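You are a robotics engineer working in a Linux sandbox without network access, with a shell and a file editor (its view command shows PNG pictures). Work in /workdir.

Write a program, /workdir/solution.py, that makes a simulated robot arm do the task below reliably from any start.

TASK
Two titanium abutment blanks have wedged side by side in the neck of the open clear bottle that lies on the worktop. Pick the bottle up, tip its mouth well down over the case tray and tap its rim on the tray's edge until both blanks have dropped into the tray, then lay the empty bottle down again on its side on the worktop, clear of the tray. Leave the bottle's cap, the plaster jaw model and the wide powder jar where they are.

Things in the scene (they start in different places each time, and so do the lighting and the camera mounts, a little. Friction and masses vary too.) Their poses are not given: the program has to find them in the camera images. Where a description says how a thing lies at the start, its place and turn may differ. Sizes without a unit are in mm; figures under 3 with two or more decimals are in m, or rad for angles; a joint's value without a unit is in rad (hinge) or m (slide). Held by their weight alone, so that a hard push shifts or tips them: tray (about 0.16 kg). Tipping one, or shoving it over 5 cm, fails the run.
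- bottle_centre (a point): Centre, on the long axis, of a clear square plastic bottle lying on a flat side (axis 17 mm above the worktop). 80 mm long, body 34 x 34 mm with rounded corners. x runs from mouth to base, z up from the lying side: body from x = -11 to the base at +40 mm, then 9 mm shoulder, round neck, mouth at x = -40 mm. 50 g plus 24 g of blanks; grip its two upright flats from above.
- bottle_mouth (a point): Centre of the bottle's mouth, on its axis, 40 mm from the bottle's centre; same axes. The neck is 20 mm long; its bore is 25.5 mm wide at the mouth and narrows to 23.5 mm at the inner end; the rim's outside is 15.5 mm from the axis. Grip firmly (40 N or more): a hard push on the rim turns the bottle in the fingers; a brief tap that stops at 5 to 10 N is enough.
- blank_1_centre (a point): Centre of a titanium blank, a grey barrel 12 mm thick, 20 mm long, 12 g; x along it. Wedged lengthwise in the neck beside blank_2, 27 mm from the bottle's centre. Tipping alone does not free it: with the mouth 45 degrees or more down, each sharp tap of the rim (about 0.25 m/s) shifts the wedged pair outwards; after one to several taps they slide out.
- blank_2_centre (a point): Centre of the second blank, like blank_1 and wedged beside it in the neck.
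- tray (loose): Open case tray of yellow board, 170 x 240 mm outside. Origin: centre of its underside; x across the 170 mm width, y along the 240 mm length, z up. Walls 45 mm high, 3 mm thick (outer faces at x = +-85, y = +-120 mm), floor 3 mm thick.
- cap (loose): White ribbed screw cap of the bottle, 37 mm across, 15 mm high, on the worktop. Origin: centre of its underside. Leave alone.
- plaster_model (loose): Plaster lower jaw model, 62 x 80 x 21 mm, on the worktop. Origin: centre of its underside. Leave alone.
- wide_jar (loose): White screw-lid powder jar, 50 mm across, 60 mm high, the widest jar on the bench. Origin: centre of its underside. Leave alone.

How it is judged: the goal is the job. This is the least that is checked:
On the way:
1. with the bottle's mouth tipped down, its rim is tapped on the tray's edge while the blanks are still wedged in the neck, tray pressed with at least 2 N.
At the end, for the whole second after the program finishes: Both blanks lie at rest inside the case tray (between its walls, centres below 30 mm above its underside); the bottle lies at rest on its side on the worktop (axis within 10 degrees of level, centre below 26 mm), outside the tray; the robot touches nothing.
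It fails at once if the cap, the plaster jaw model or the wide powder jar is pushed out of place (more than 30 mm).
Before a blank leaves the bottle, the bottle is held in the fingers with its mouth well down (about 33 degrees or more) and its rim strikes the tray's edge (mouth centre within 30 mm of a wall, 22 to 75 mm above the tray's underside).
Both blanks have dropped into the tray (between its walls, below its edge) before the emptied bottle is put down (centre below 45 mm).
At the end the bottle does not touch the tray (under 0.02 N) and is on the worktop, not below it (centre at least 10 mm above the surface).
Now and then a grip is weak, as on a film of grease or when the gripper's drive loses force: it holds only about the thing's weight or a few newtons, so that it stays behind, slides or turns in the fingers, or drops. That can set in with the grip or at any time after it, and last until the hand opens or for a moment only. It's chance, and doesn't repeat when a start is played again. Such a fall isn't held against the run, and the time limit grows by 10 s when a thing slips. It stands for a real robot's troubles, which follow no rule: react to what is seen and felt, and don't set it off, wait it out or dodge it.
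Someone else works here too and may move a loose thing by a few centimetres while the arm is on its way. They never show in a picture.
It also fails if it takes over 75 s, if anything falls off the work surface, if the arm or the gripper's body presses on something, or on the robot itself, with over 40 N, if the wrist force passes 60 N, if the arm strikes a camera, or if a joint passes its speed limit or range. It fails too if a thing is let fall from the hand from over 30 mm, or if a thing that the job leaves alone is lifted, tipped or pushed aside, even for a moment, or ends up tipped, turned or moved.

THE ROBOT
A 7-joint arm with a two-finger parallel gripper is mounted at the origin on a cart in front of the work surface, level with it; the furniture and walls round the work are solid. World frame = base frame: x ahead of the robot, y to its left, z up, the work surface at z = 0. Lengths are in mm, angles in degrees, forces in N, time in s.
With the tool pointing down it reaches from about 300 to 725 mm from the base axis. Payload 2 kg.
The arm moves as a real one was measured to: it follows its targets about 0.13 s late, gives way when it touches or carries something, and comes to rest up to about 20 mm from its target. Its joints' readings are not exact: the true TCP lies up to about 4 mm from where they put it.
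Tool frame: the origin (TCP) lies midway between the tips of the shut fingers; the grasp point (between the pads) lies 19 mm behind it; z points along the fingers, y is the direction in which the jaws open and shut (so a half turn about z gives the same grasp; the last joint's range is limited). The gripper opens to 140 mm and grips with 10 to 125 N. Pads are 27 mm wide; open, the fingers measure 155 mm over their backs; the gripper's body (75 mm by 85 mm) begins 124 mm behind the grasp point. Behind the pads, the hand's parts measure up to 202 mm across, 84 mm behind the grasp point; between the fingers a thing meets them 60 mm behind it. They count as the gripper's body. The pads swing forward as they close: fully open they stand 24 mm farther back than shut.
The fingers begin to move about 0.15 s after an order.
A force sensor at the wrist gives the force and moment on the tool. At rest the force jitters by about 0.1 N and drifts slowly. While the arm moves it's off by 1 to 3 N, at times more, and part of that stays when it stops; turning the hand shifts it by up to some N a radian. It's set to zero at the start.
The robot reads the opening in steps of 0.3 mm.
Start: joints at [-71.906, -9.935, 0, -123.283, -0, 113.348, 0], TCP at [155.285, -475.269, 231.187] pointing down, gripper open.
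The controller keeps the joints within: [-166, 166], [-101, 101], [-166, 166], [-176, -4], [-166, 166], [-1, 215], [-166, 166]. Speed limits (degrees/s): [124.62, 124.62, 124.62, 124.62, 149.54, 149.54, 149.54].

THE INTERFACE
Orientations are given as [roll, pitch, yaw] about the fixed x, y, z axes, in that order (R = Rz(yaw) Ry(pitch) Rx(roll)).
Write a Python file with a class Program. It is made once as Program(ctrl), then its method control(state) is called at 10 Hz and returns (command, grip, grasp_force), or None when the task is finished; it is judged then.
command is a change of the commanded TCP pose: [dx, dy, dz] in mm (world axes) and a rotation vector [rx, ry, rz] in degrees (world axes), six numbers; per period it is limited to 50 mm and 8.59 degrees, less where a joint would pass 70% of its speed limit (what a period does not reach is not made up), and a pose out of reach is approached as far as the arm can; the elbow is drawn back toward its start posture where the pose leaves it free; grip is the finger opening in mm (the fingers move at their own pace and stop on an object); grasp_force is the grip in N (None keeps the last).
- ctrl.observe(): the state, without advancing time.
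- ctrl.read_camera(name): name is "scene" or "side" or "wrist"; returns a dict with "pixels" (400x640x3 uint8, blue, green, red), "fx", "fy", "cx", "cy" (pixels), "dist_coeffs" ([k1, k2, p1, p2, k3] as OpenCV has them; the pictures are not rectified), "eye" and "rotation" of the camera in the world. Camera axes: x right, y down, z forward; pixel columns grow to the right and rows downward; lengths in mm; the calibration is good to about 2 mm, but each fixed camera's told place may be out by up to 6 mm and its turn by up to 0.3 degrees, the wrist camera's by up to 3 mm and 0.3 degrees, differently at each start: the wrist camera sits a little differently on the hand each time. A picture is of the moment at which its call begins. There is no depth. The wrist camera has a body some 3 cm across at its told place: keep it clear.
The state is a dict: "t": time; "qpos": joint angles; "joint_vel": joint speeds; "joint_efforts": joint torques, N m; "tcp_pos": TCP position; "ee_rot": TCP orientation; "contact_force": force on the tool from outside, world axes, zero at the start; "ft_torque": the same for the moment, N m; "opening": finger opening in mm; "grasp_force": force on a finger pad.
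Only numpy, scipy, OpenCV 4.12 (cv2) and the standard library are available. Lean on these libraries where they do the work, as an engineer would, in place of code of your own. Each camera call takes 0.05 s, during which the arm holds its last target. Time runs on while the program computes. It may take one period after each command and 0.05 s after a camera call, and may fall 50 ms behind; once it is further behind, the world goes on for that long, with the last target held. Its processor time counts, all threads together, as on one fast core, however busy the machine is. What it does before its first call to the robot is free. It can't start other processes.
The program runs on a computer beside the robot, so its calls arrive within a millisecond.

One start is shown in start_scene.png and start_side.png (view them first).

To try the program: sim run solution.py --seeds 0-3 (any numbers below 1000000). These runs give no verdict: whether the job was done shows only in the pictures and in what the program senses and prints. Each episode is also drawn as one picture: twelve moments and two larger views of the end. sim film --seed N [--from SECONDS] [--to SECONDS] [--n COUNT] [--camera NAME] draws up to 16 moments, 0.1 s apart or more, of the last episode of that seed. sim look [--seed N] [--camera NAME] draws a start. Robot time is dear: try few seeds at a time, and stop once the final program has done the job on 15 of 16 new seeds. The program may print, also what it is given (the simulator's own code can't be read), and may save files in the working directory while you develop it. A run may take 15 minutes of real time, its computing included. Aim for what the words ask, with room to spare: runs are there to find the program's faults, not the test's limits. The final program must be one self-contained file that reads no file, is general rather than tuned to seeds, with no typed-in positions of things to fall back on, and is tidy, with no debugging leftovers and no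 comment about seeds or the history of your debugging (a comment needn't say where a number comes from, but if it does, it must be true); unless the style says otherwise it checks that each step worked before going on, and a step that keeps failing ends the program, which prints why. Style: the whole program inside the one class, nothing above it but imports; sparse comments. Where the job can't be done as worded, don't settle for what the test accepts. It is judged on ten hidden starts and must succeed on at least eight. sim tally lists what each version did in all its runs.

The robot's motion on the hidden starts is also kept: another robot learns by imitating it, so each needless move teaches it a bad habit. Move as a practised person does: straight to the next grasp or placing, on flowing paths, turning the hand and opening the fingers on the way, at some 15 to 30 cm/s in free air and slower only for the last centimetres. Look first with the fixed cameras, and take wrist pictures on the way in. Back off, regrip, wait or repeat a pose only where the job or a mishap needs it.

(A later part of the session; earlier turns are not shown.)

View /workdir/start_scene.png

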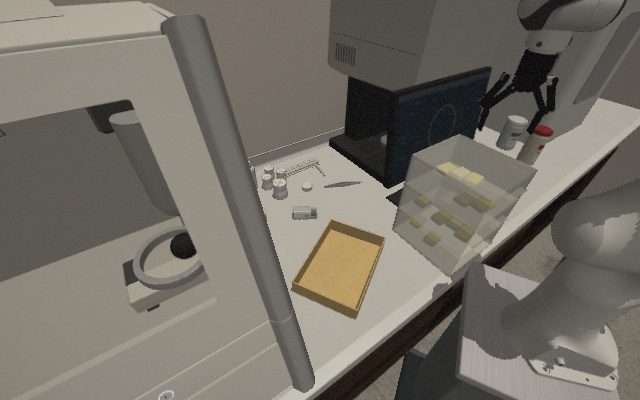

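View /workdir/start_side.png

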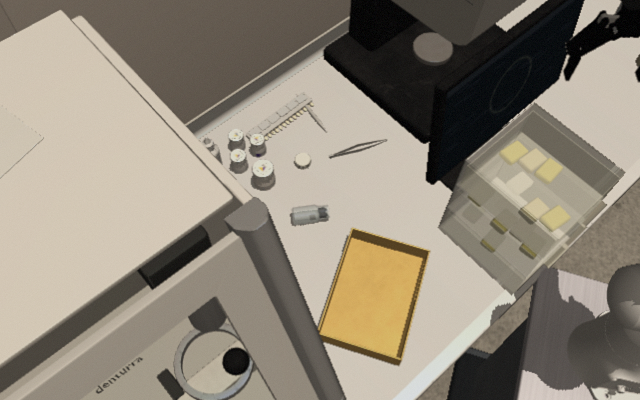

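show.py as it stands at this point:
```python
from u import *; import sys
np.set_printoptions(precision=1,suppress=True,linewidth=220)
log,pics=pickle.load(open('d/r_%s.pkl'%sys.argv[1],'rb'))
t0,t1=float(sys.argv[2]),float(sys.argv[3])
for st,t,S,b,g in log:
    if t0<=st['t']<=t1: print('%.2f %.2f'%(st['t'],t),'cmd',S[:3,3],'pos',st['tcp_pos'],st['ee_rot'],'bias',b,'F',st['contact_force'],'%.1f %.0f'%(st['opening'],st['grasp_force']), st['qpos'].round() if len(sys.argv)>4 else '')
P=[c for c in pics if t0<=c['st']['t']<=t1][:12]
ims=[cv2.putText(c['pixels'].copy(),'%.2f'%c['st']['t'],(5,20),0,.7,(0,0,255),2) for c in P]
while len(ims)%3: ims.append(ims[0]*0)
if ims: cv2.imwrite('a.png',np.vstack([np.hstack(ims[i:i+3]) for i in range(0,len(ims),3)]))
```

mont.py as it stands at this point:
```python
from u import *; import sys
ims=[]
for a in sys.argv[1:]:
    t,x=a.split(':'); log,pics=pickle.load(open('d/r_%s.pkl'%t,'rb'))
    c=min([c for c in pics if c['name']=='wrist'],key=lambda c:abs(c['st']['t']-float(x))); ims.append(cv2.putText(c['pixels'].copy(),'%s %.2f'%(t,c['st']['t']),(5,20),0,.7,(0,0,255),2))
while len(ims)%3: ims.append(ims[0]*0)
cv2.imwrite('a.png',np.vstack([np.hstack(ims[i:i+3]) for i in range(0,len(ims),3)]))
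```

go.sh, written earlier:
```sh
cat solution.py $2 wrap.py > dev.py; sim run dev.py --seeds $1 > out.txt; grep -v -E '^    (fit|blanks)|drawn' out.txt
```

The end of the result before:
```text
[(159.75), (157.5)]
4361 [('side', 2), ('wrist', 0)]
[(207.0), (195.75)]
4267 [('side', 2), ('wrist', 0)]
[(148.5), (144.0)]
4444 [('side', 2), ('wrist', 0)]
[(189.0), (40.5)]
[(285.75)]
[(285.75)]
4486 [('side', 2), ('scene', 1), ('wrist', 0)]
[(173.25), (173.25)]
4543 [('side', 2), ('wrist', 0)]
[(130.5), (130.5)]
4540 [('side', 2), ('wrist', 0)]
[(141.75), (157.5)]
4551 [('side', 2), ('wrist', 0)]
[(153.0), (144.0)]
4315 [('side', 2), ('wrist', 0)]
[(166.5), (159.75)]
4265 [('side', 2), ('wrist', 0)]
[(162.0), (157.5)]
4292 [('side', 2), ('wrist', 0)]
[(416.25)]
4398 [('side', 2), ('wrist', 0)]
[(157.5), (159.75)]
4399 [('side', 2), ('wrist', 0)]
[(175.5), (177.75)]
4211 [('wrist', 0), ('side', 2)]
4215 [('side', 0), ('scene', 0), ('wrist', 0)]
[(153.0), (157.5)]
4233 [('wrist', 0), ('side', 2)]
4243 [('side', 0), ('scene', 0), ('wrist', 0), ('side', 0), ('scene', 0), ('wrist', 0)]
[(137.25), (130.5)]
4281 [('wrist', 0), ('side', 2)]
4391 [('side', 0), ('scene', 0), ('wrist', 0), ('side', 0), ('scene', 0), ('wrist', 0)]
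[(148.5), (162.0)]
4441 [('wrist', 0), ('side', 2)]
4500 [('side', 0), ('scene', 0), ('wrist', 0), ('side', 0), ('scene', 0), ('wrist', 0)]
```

```bash
cd /workdir && sh go.sh 11,16 | cut -c1-220; sim tally | tail -3; python3 show.py 4551 3.6 6.2 | cut -c1-200;  python3 show.py 4551 10 16 | cut -c1-200
```

```text
seed 11: ran (13.96 s, 0.06 s of it while the program computed)
  peaks (forces smoothed over 0.04 s; joint_speed as a share of its limit): {'wrist_N': 12.03, 'joint_speed': 0.69}
  printed:
    held [-8.8  1.5  8.5] [ 0.49786516  0.01530582 -0.80873578]
    moved [-0.1  0.1  0.2]
    moved [-0.1 -0.   0.2]
    moved [-0.1 -0.   0.3]
    TAP 9.21 True 1.5/13.2/-1 2.8/-0.8/5 5.8/1.2/-2 2.7/9.9/-1 -2.5/25.3/-0 -4.7/39.4/1 [515.3 -50.5  -3.4   5.9]
    Done: both blanks are in the tray and the empty bottle lies beside it.
    WEAK [(5.5, 3, 34.4)]
    tag 4267
seed 16: ran (15.55 s, 0.05 s of it while the program computed)
  peaks (forces smoothed over 0.04 s; joint_speed as a share of its limit): {'wrist_N': 27.25, 'joint_speed': 0.7}; upsets: ['tray was moved 20 mm at 2.9 s']
  printed:
    held [-5.8 -0.3  7.2] [ 0.16074776  0.00561167 -3.94371509]
    moved [-0.1 -0.3  1.5]
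    moved [-0.  -0.2  0.1]
    moved [-0.1 -0.2  0.7]
    TAP 9.5 True -1.4/14.1/1 2.8/-0.5/8 6.5/2.1/-1 4.0/11.8/-0 -1.5/26.5/1 -4.1/39.7/2 [542.5  29.1  -0.6  -9.9]
    Done: both blanks are in the tray and the empty bottle lies beside it.
    WEAK [(5.4, 0, 34.4)]
    tag 4551
2 run
version 13, dev.py: 13 runs, on seeds 10-21; peak wrist force 14 N, highest fall 62 mm, largest shift of a thing to be left alone 0 mm
version 14, dev.py: 2 runs, on seeds 11,16; peak wrist force 27 N, highest fall 31 mm, largest shift of a thing to be left alone 23 mm
The program as it stands hasn't run.
3.75 3.75 cmd [ 702.5 -149.7  112. ] pos [ 668.  -135.   108.4] [-178.8   -0.7   23.7] bias [ 1.4 -0.4  2.5  0.1 -0.1 -0.3] F [ 1.2  2.2 -1.3] 80.0 0 
3.85 3.90 cmd [ 703.8 -150.5  114. ] pos [ 681.8 -139.4  101.7] [-179.    -1.    25.9] bias [ 2.7 -1.5  3.9 -0.2 -0.   0. ] F [2.2 1.1 0.3] 89.9 0 
4.00 4.00 cmd [ 704.6 -151.5  105.1] pos [ 696.2 -143.8  103.2] [-179.1   -1.2   27.7] bias [ 3.5 -2.8  5.1 -0.6  0.1  0.4] F [ 1.6  1.  -0.9] 119.9 0 
4.10 4.10 cmd [ 704.7 -152.    90.2] pos [ 700.8 -145.4  106.7] [-179.3   -1.2   28.1] bias [ 3.6 -3.8  5.  -1.   0.3  0.7] F [1.8 1.9 0.3] 110.0 0 
4.20 4.25 cmd [ 704.7 -151.6   65.8] pos [ 702.3 -146.1  106. ] [-179.6   -1.    28.3] bias [ 3.5 -4.1  4.6 -1.   0.4  0.8] F [2.3 1.3 1.5] 85.2 0 
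4.35 4.35 cmd [ 704.8 -151.4   50.8] pos [ 699.5 -145.3   93.5] [-179.4   -0.    28.5] bias [ 3.7 -4.4  4.1 -1.1  0.4  0.8] F [1.5 3.  1.1] 50.6 0 
4.45 4.45 cmd [ 704.9 -151.2   37.8] pos [ 701.  -145.5   78.7] [-179.5    0.2   28.6] bias [ 3.7 -4.6  3.6 -1.1  0.3  0.8] F [1.4 1.6 1.5] 50.1 0 
4.55 4.60 cmd [ 704.7 -150.8   23.4] pos [ 702.2 -146.2   59.9] [-179.5    0.3   28.6] bias [ 3.6 -4.7  3.7 -1.2  0.3  0.8] F [2.8 2.4 1. ] 50.1 0 
4.70 4.70 cmd [ 704.4 -150.4   17.1] pos [ 702.7 -147.3   35.5] [-179.5    0.5   28.6] bias [ 3.4 -4.6  4.1 -1.2  0.2  0.6] F [ 1.2  1.8 -0.3] 50.1 0 
4.80 4.80 cmd [ 704.  -150.    13.5] pos [ 703.1 -148.    24.3] [-179.6    0.5   28.6] bias [ 3.  -4.3  4.7 -1.2  0.1  0.4] F [2.7 2.3 0.4] 50.1 0 
4.90 4.90 cmd [ 703.6 -149.4   12.4] pos [ 703.1 -148.7   16.3] [-179.8    0.6   28.5] bias [ 2.6 -3.8  5.2 -1.2 -0.1  0.2] F [ 1.5  1.8 -1. ] 50.1 0 
5.00 5.00 cmd [ 703.1 -148.5   12.8] pos [ 703.  -149.2   11.9] [179.9   0.6  28.4] bias [ 2.1 -2.9  5.7 -1.1 -0.2 -0.2] F [ 1.4  1.6 -0.9] 50.1 0 
5.10 5.10 cmd [ 703.1 -148.5   12.8] pos [ 703.2 -149.6   10.1] [179.7   0.6  28.3] bias [ 2.1 -2.9  5.7 -1.1 -0.2 -0.2] F [ 1.7  2.4 -0.3] 50.1 0 
5.20 5.20 cmd [ 703.1 -148.5   12.8] pos [ 703.8 -150.     9.4] [179.4   0.6  28.1] bias [ 2.1 -2.9  5.7 -1.1 -0.2 -0.2] F [1.4 2.2 0.2] 50.1 0 
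5.30 5.30 cmd [ 703.1 -148.5   12.8] pos [ 704.  -150.4    9.2] [179.3   0.7  28.1] bias [ 2.1 -2.9  5.7 -1.1 -0.2 -0.2] F [ 1.8  2.5 -0. ] 40.7 0 
5.40 5.40 cmd [ 703.1 -148.5   12.8] pos [ 704.  -150.5    9. ] [179.2   0.8  28.1] bias [ 2.1 -2.9  5.7 -1.1 -0.2 -0.2] F [1.6 2.4 0.3] 34.4 0 
5.50 5.55 cmd [ 702.  -146.9   16.3] pos [ 704.6 -150.7    9.9] [179.1   0.7  28. ] bias [ 1.  -1.3  4.8 -0.7 -0.2 -0.5] F [ 1.8  1.9 -0.3] 31.4 53 
5.65 5.65 cmd [ 701.1 -145.3   25.6] pos [ 704.  -151.1    9.4] [179.1   0.8  27.8] bias [ 0.1  0.3  4.2 -0.4 -0.3 -0.7] F [ 1.4  1.9 -0.3] 31.4 53 
5.75 5.75 cmd [ 700.3 -144.1   38.3] pos [ 704.2 -150.6    9.8] [179.2   0.6  27.6] bias [-0.6  1.5  4.3 -0.2 -0.4 -0.8] F [ 1.4  2.1 -1. ] 31.4 53 
5.85 5.85 cmd [ 698.2 -141.6   51.6] pos [ 705.7 -149.5   12.8] [179.4   0.2  27.2] bias [-1.4  2.2  5.1 -0.  -0.4 -0.9] F [ 1.6  2.3 -2.2] 31.4 53 
5.95 5.95 cmd [ 694.1 -136.9   60.5] pos [ 708.5 -148.7   20.9] [179.3  -0.3  26.9] bias [-2.4  2.6  5.8  0.  -0.3 -0.9] F [ 0.9  3.  -2.2] 31.4 53 
6.05 6.05 cmd [ 687.9 -129.8   65.7] pos [ 710.  -147.1   33.4] [179.4  -0.9  25.7] bias [-3.7  3.   6.1  0.  -0.2 -0.9] F [ 1.6  2.6 -1.4] 31.4 53 
6.15 6.15 cmd [ 680.  -120.9   70.7] pos [ 709.5 -143.9   46.2] [179.5  -1.6  22.9] bias [-5.3  3.3  6.1  0.1 -0.  -0.8] F [1.2 1.1 0.2] 31.4 53 
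10.05 10.05 cmd [649.8 -71.5 123.1] pos [643.1 -51.8 115.8] [179.1 -46.4 -38.9] bias [ 1.  -3.4 10.9  0.4 -0.2 -0.8] F [ 2.1  0.2 -0.7] 31.4 54 
10.15 10.15 cmd [651.9 -74.6 121.6] pos [645.6 -64.7 113. ] [179.3 -42.8 -34.8] bias [ 0.5 -2.5 11.6  0.2 -0.5 -0.9] F [2.1 0.6 0.6] 31.4 54 
10.25 10.25 cmd [653.6 -76.8 120.3] pos [647.1 -77.1 112.9] [179.6 -40.  -31.5] bias [ 0.4 -0.8 11.8  0.2 -0.7 -0.8] F [ 0.9 -2.4 -1. ] 31.4 54 
10.35 10.35 cmd [655.6 -79.3 118.6] pos [649.8 -84.4 115.5] [179.8 -38.4 -28.8] bias [ 0.5  0.9 11.1  0.2 -0.6 -0.4] F [ 0.7 -0.5  0.4] 31.4 54 
10.45 10.45 cmd [657.8 -81.9 116.5] pos [653.1 -86.4 118.5] [179.8 -37.2 -26.6] bias [ 0.9  1.9  9.5  0.4 -0.3  0.3] F [1.3 0.5 1.2] 31.4 54 
10.55 10.55 cmd [659.7 -84.2 114.7] pos [655.3 -85.6 119.8] [179.6 -35.9 -24.3] bias [1.6 1.8 7.2 0.7 0.4 1.5] F [ 0.8 -0.1  0.9] 31.4 54 
10.65 10.65 cmd [663.2 -88.7 111.1] pos [656.8 -84.7 119.2] [179.4 -34.4 -22.1] bias [2.8 0.7 4.5 1.  1.3 3. ] F [2.4 0.3 0.4] 31.4 54 
10.75 10.75 cmd [664.3 -90.2 109.9] pos [657.8 -84.9 117.2] [179.2 -32.8 -19.9] bias [ 4.4 -1.3  1.6  1.4  2.5  4.9] F [1.4 0.9 0.5] 31.4 54 
10.85 10.85 cmd [665.9 -92.3 108.3] pos [658.9 -85.9 115.1] [179.1 -31.5 -17.9] bias [ 6.5 -4.1 -1.6  1.8  4.   7.3] F [1.7 0.8 1.4] 31.4 54 
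10.95 10.95 cmd [666.5 -93.  107.8] pos [659.2 -87.5 112.8] [179.1 -30.6 -16.2] bias [ 9.2 -7.6 -5.   2.1  5.9  8. ] F [0.8 1.6 1.7] 31.4 54 
11.05 11.05 cmd [668.2 -95.4 106. ] pos [659.3 -89.2 110.8] [179.1 -29.8 -14.5] bias [ 12.6 -11.8  -8.7   2.3   8.    8. ] F [ 1.5 -0.3 -0.2] 31.4 54 
11.15 11.15 cmd [668.8 -96.2 105.4] pos [659.  -91.2 109.1] [179.  -29.2 -13.3] bias [ 16.8 -17.  -12.8   2.4   8.    8. ] F [0.8 1.2 0.2] 31.4 54 
11.25 11.25 cmd [671.5 -99.8 102.2] pos [659.  -92.7 107.6] [178.7 -28.3 -12. ] bias [ 22.3 -23.7 -17.9   2.4   8.    8. ] F [1.1 1.  0.5] 31.4 54 
11.35 11.35 cmd [ 677.8 -108.2   93.8] pos [660.  -94.2 106.9] [178.4 -27.5 -10.8] bias [ 28.8 -31.6 -24.3   2.2   8.    8. ] F [ 1.3  2.  -0.7] 31.4 54 
11.45 11.45 cmd [ 688.5 -122.2   77.8] pos [659.6 -96.4 104.1] [177.9 -25.9  -8.6] bias [ 35.4 -39.4 -30.9   2.    8.    8. ] F [ 1.3  2.4 -0.6] 31.4 54 
11.55 11.55 cmd [ 695.6 -130.7   65.9] pos [ 658.8 -102.    98.4] [177.  -22.7  -4.4] bias [ 40.  -40.  -37.1   1.8   8.    8. ] F [0.8 2.6 0.3] 31.4 54 
11.65 11.65 cmd [ 700.8 -137.    56. ] pos [ 661.6 -112.7   90.9] [176.3 -18.6   0.9] bias [ 40.  -40.  -40.    1.7   8.    8. ] F [ 0.2  1.  -1.1] 31.4 54 
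11.75 11.75 cmd [ 705.5 -142.7   46.6] pos [ 670.4 -126.2   82.2] [176.2 -15.3   5.1] bias [ 40.  -40.  -40.    1.6   8.    8. ] F [ 2.3 -0.   1.5] 31.4 54 
11.85 11.85 cmd [ 709.7 -147.8   37.7] pos [ 680.  -137.5   70.1] [176.4 -12.7   8.3] bias [ 40.  -40.  -40.    1.5   8.    8. ] F [3.2 0.6 0.7] 31.4 54 
11.95 11.95 cmd [ 713.6 -152.5   29.2] pos [ 687.5 -143.7   56. ] [177.  -10.5  11. ] bias [ 40.  -40.  -40.    1.3   8.    8. ] F [ 1.7  2.4 -0.7] 31.4 54 
12.05 12.05 cmd [ 717.3 -156.9   21.3] pos [ 693.5 -146.4   43. ] [177.8  -8.7  13.4] bias [ 40.  -39.8 -40.    1.1   8.    8. ] F [ 1.6  2.5 -0.7] 31.4 54 
12.15 12.15 cmd [ 720.7 -160.8   13.9] pos [ 698.3 -149.    32.7] [178.6  -7.   15.6] bias [ 40.  -38.8 -40.    0.7   8.    8. ] F [ 0.8  1.5 -1.5] 31.4 54 
12.25 12.25 cmd [ 723.9 -164.4    6.7] pos [ 702.4 -151.7   24.8] [179.4  -5.6  17.5] bias [ 39.6 -36.9 -40.    0.3   8.    8. ] F [1.4 2.9 0.4] 31.4 54 
12.35 12.35 cmd [ 727.  -167.6   -0.8] pos [ 706.3 -153.6   18.2] [-179.8   -4.4   19.4] bias [ 38.  -34.5 -40.   -0.3   8.    8. ] F [0.9 2.2 0.6] 31.4 54 
12.45 12.45 cmd [ 729.6 -170.3   -9. ] pos [ 710.  -155.2   12.2] [-179.    -3.2   21.3] bias [ 35.3 -31.6 -40.   -1.    8.    8. ] F [ 0.8  1.3 -0.4] 31.4 54 
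12.55 12.55 cmd [ 732.  -172.7  -16.4] pos [ 711.9 -156.7    9.7] [-178.4   -1.7   23.2] bias [ 35.3 -31.6 -40.   -1.    8.    8. ] F [1.2 1.3 1.1] 31.4 54 
12.65 12.65 cmd [ 734.  -174.9  -22.9] pos [ 714.4 -158.5    9.4] [-178.1   -0.1   25.2] bias [ 35.3 -31.6 -40.   -1.    8.    8. ] F [-2.8  2.6 10.6] 31.4 55 
12.75 12.75 cmd [ 735.8 -176.7  -28.5] pos [ 716.9 -160.3    8.4] [-177.8    1.4   27.3] bias [ 35.3 -31.6 -40.   -1.    8.    8. ] F [1.8 1.7 1.8] 41.2 0 
12.85 12.85 cmd [ 731.3 -172.7  -23.4] pos [ 721.  -163.4   -1.6] [-177.9    2.6   29.1] bias [ 29.3 -26.3 -36.5  -1.2   7.    7.4] F [-14.8   6.   64.4] 50.1 39 
12.95 12.95 cmd [ 726.1 -168.3  -12.9] pos [ 721.5 -162.9   -0.6] [-177.4    4.1   30.3] bias [ 23.3 -21.2 -33.5  -1.3   5.6   6.5] F [-6.9  5.3 19.7] 50.1 11 
13.05 13.05 cmd [ 719.8 -162.9    8.5] pos [ 721.3 -162.8   -0.3] [-177.6    4.7   30.6] bias [ 18.4 -17.1 -30.2  -1.2   4.3   5.6] F [-5.   2.9 11.2] 50.1 6 
13.15 13.15 cmd [ 716.3 -160.1   28.5] pos [ 721.6 -162.7   -0. ] [-178.1    4.6   30.7] bias [ 15.3 -14.5 -27.1  -1.2   3.6   5.1] F [-2.5  1.5  2.5] 50.1 2 
13.25 13.25 cmd [ 717.5 -161.9   41.6] pos [ 728.1 -162.2    2.1] [-179.4    3.1   30.9] bias [ 12.5 -12.7 -24.1  -1.    3.3   4.7] F [ 2.4  2.7 -1.8] 50.1 0 
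13.35 13.35 cmd [ 720.2 -165.3   49.2] pos [ 728.8 -160.7   11.6] [179.7   2.2  30.9] bias [  9.6 -11.1 -20.8  -0.9   3.1   4.3] F [ 0.1  2.7 -1.5] 50.1 0 
13.45 13.45 cmd [ 722.8 -168.6   52.8] pos [ 727.2 -161.5   28. ] [179.2   1.9  30.7] bias [  6.4  -9.4 -17.2  -0.7   2.9   3.8] F [ 0.8  3.8 -0. ] 50.1 0 
13.55 13.55 cmd [ 723.4 -170.2   56.3] pos [ 728.5 -164.3   44.1] [178.6   1.3  30.3] bias [  2.7  -7.1 -13.7  -0.4   2.8   3.2] F [2.4 1.7 1. ] 50.1 0 
13.65 13.65 cmd [ 720.2 -167.9   59.3] pos [ 729.  -167.9   54. ] [178.4   0.9  29.7] bias [ -0.8  -4.5 -10.7   0.    2.8   2.6] F [0.8 2.4 1.7] 50.1 0 
13.75 13.75 cmd [ 717.1 -165.    62.4] pos [ 728.4 -170.4   57.2] [178.5   0.7  29.2] bias [-3.9 -1.6 -7.6  0.4  2.9  2.1] F [2.1 1.9 0.8] 50.1 0 
13.85 13.85 cmd [ 714.7 -162.6   66. ] pos [ 727.8 -170.4   57.3] [178.8   0.5  28.7] bias [-6.3  0.8 -4.   0.8  2.9  1.6] F [2.1 1.7 0. ] 50.1 0 
13.95 13.95 cmd [ 713.1 -161.1   69.9] pos [ 726.5 -168.5   57.1] [179.2   0.4  28.2] bias [-7.9  2.3 -0.1  1.1  2.9  1.3] F [ 1.8  1.5 -0.6] 50.1 0 
14.05 14.05 cmd [ 711.9 -160.3   73.3] pos [ 724.9 -165.9   58.8] [179.5   0.2  27.7] bias [-9.1  3.1  3.3  1.2  2.9  1.1] F [ 1.6  1.7 -1.1] 50.1 0 
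14.15 14.25 cmd [ 711.9 -160.3   73.3] pos [ 723.1 -163.9   62.4] [179.8   0.1  27.3] bias [-9.1  3.1  3.3  1.2  2.9  1.1] F [ 1.8  1.4 -0. ] 50.1 0
```

```bash
cd /workdir && sim film --seed 16 --from 3.5 --to 15.5 --n 16 --camera side; python3 mont.py 4551:3.3 4551:3.9 4551:4.3 4551:4.7 4551:5.5 4551:15.5 4267:3.5 4267:4.5 4267:14; python3 show.py 4551 9.4 11.6 q | cut -c1-250 | sed 's/bias.*\] 31/ /' ; python3 mont.py 4551:3.3 4551:3.9 4551:4.3 4551:4.7 4551:5.5 4551:15.5 4267:3.5 4267:4.5 4267:14
```

View /workdir/a.png

```text
picture: /workdir/pics/part_5_16.png
9.40 9.40 cmd [625.5 -37.  134.3] pos [626.1 -38.  113.4] [-177.8  -56.5  -51.7]  .4 54 [  21.   11.   -5. -134.  -87.  132.  138.]
9.50 9.55 cmd [631.2 -40.6 141. ] pos [623.6 -36.9 126.6] [-177.1  -56.6  -52. ]  .4 54 [  21.    9.   -5. -135.  -87.  132.  137.]
9.65 9.65 cmd [634.7 -44.6 137.4] pos [625.8 -36.4 134.5] [-177.2  -56.7  -51.6]  .4 54 [  21.    8.   -5. -135.  -87.  132.  136.]
9.75 9.75 cmd [638.9 -50.9 132.9] pos [628.  -36.8 133.4] [-178.7  -55.8  -49.7]  .4 54 [  21.    8.   -6. -135.  -86.  133.  134.]
9.85 9.85 cmd [643.1 -58.9 128.6] pos [633.2 -37.9 128.8] [-179.9  -53.7  -46.8]  .4 54 [  19.    8.   -6. -134.  -86.  136.  131.]
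9.95 9.95 cmd [647.  -66.6 125.3] pos [638.3 -42.6 121.6] [179.4 -50.3 -43.2]  .4 54 [  17.    7.   -8. -134.  -86.  143.  126.]
10.05 10.05 cmd [649.8 -71.5 123.1] pos [643.1 -51.8 115.8] [179.1 -46.4 -38.9]  .4 54 [  14.    7.  -10. -134.  -86.  150.  119.]
10.15 10.15 cmd [651.9 -74.6 121.6] pos [645.6 -64.7 113. ] [179.3 -42.8 -34.8]  .4 54 [  11.    7.  -12. -134.  -84.  158.  111.]
10.25 10.25 cmd [653.6 -76.8 120.3] pos [647.1 -77.1 112.9] [179.6 -40.  -31.5]  .4 54 [   8.    6.  -13. -134.  -80.  164.  101.]
10.35 10.35 cmd [655.6 -79.3 118.6] pos [649.8 -84.4 115.5] [179.8 -38.4 -28.8]  .4 54 [   5.    6.  -13. -134.  -75.  168.   93.]
10.45 10.45 cmd [657.8 -81.9 116.5] pos [653.1 -86.4 118.5] [179.8 -37.2 -26.6]  .4 54 [   4.    6.  -13. -134.  -70.  170.   84.]
10.55 10.55 cmd [659.7 -84.2 114.7] pos [655.3 -85.6 119.8] [179.6 -35.9 -24.3]  .4 54 [   3.    6.  -12. -135.  -62.  171.   75.]
10.65 10.65 cmd [663.2 -88.7 111.1] pos [656.8 -84.7 119.2] [179.4 -34.4 -22.1]  .4 54 [   1.    7.  -11. -135.  -54.  172.   64.]
10.75 10.75 cmd [664.3 -90.2 109.9] pos [657.8 -84.9 117.2] [179.2 -32.8 -19.9]  .4 54 [  -1.    7.   -9. -135.  -45.  172.   54.]
10.85 10.85 cmd [665.9 -92.3 108.3] pos [658.9 -85.9 115.1] [179.1 -31.5 -17.9]  .4 54 [  -3.    7.   -6. -135.  -37.  172.   44.]
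10.95 10.95 cmd [666.5 -93.  107.8] pos [659.2 -87.5 112.8] [179.1 -30.6 -16.2]  .4 54 [  -6.    8.   -3. -135.  -30.  172.   36.]
11.05 11.05 cmd [668.2 -95.4 106. ] pos [659.3 -89.2 110.8] [179.1 -29.8 -14.5]  .4 54 [  -8.    8.   -1. -135.  -25.  172.   30.]
11.15 11.15 cmd [668.8 -96.2 105.4] pos [659.  -91.2 109.1] [179.  -29.2 -13.3]  .4 54 [  -9.    8.    0. -135.  -22.  171.   25.]
11.25 11.25 cmd [671.5 -99.8 102.2] pos [659.  -92.7 107.6] [178.7 -28.3 -12. ]  .4 54 [ -11.    8.    2. -134.  -18.  170.   21.]
11.35 11.35 cmd [ 677.8 -108.2   93.8] pos [660.  -94.2 106.9] [178.4 -27.5 -10.8]  .4 54 [ -12.    9.    3. -134.  -16.  169.   17.]
11.45 11.45 cmd [ 688.5 -122.2   77.8] pos [659.6 -96.4 104.1] [177.9 -25.9  -8.6]  .4 54 [ -13.    9.    5. -132.  -12.  167.   11.]
11.55 11.55 cmd [ 695.6 -130.7   65.9] pos [ 658.8 -102.    98.4] [177.  -22.7  -4.4]  .4 54 [ -15.   11.    7. -129.   -8.  163.    3.]
```

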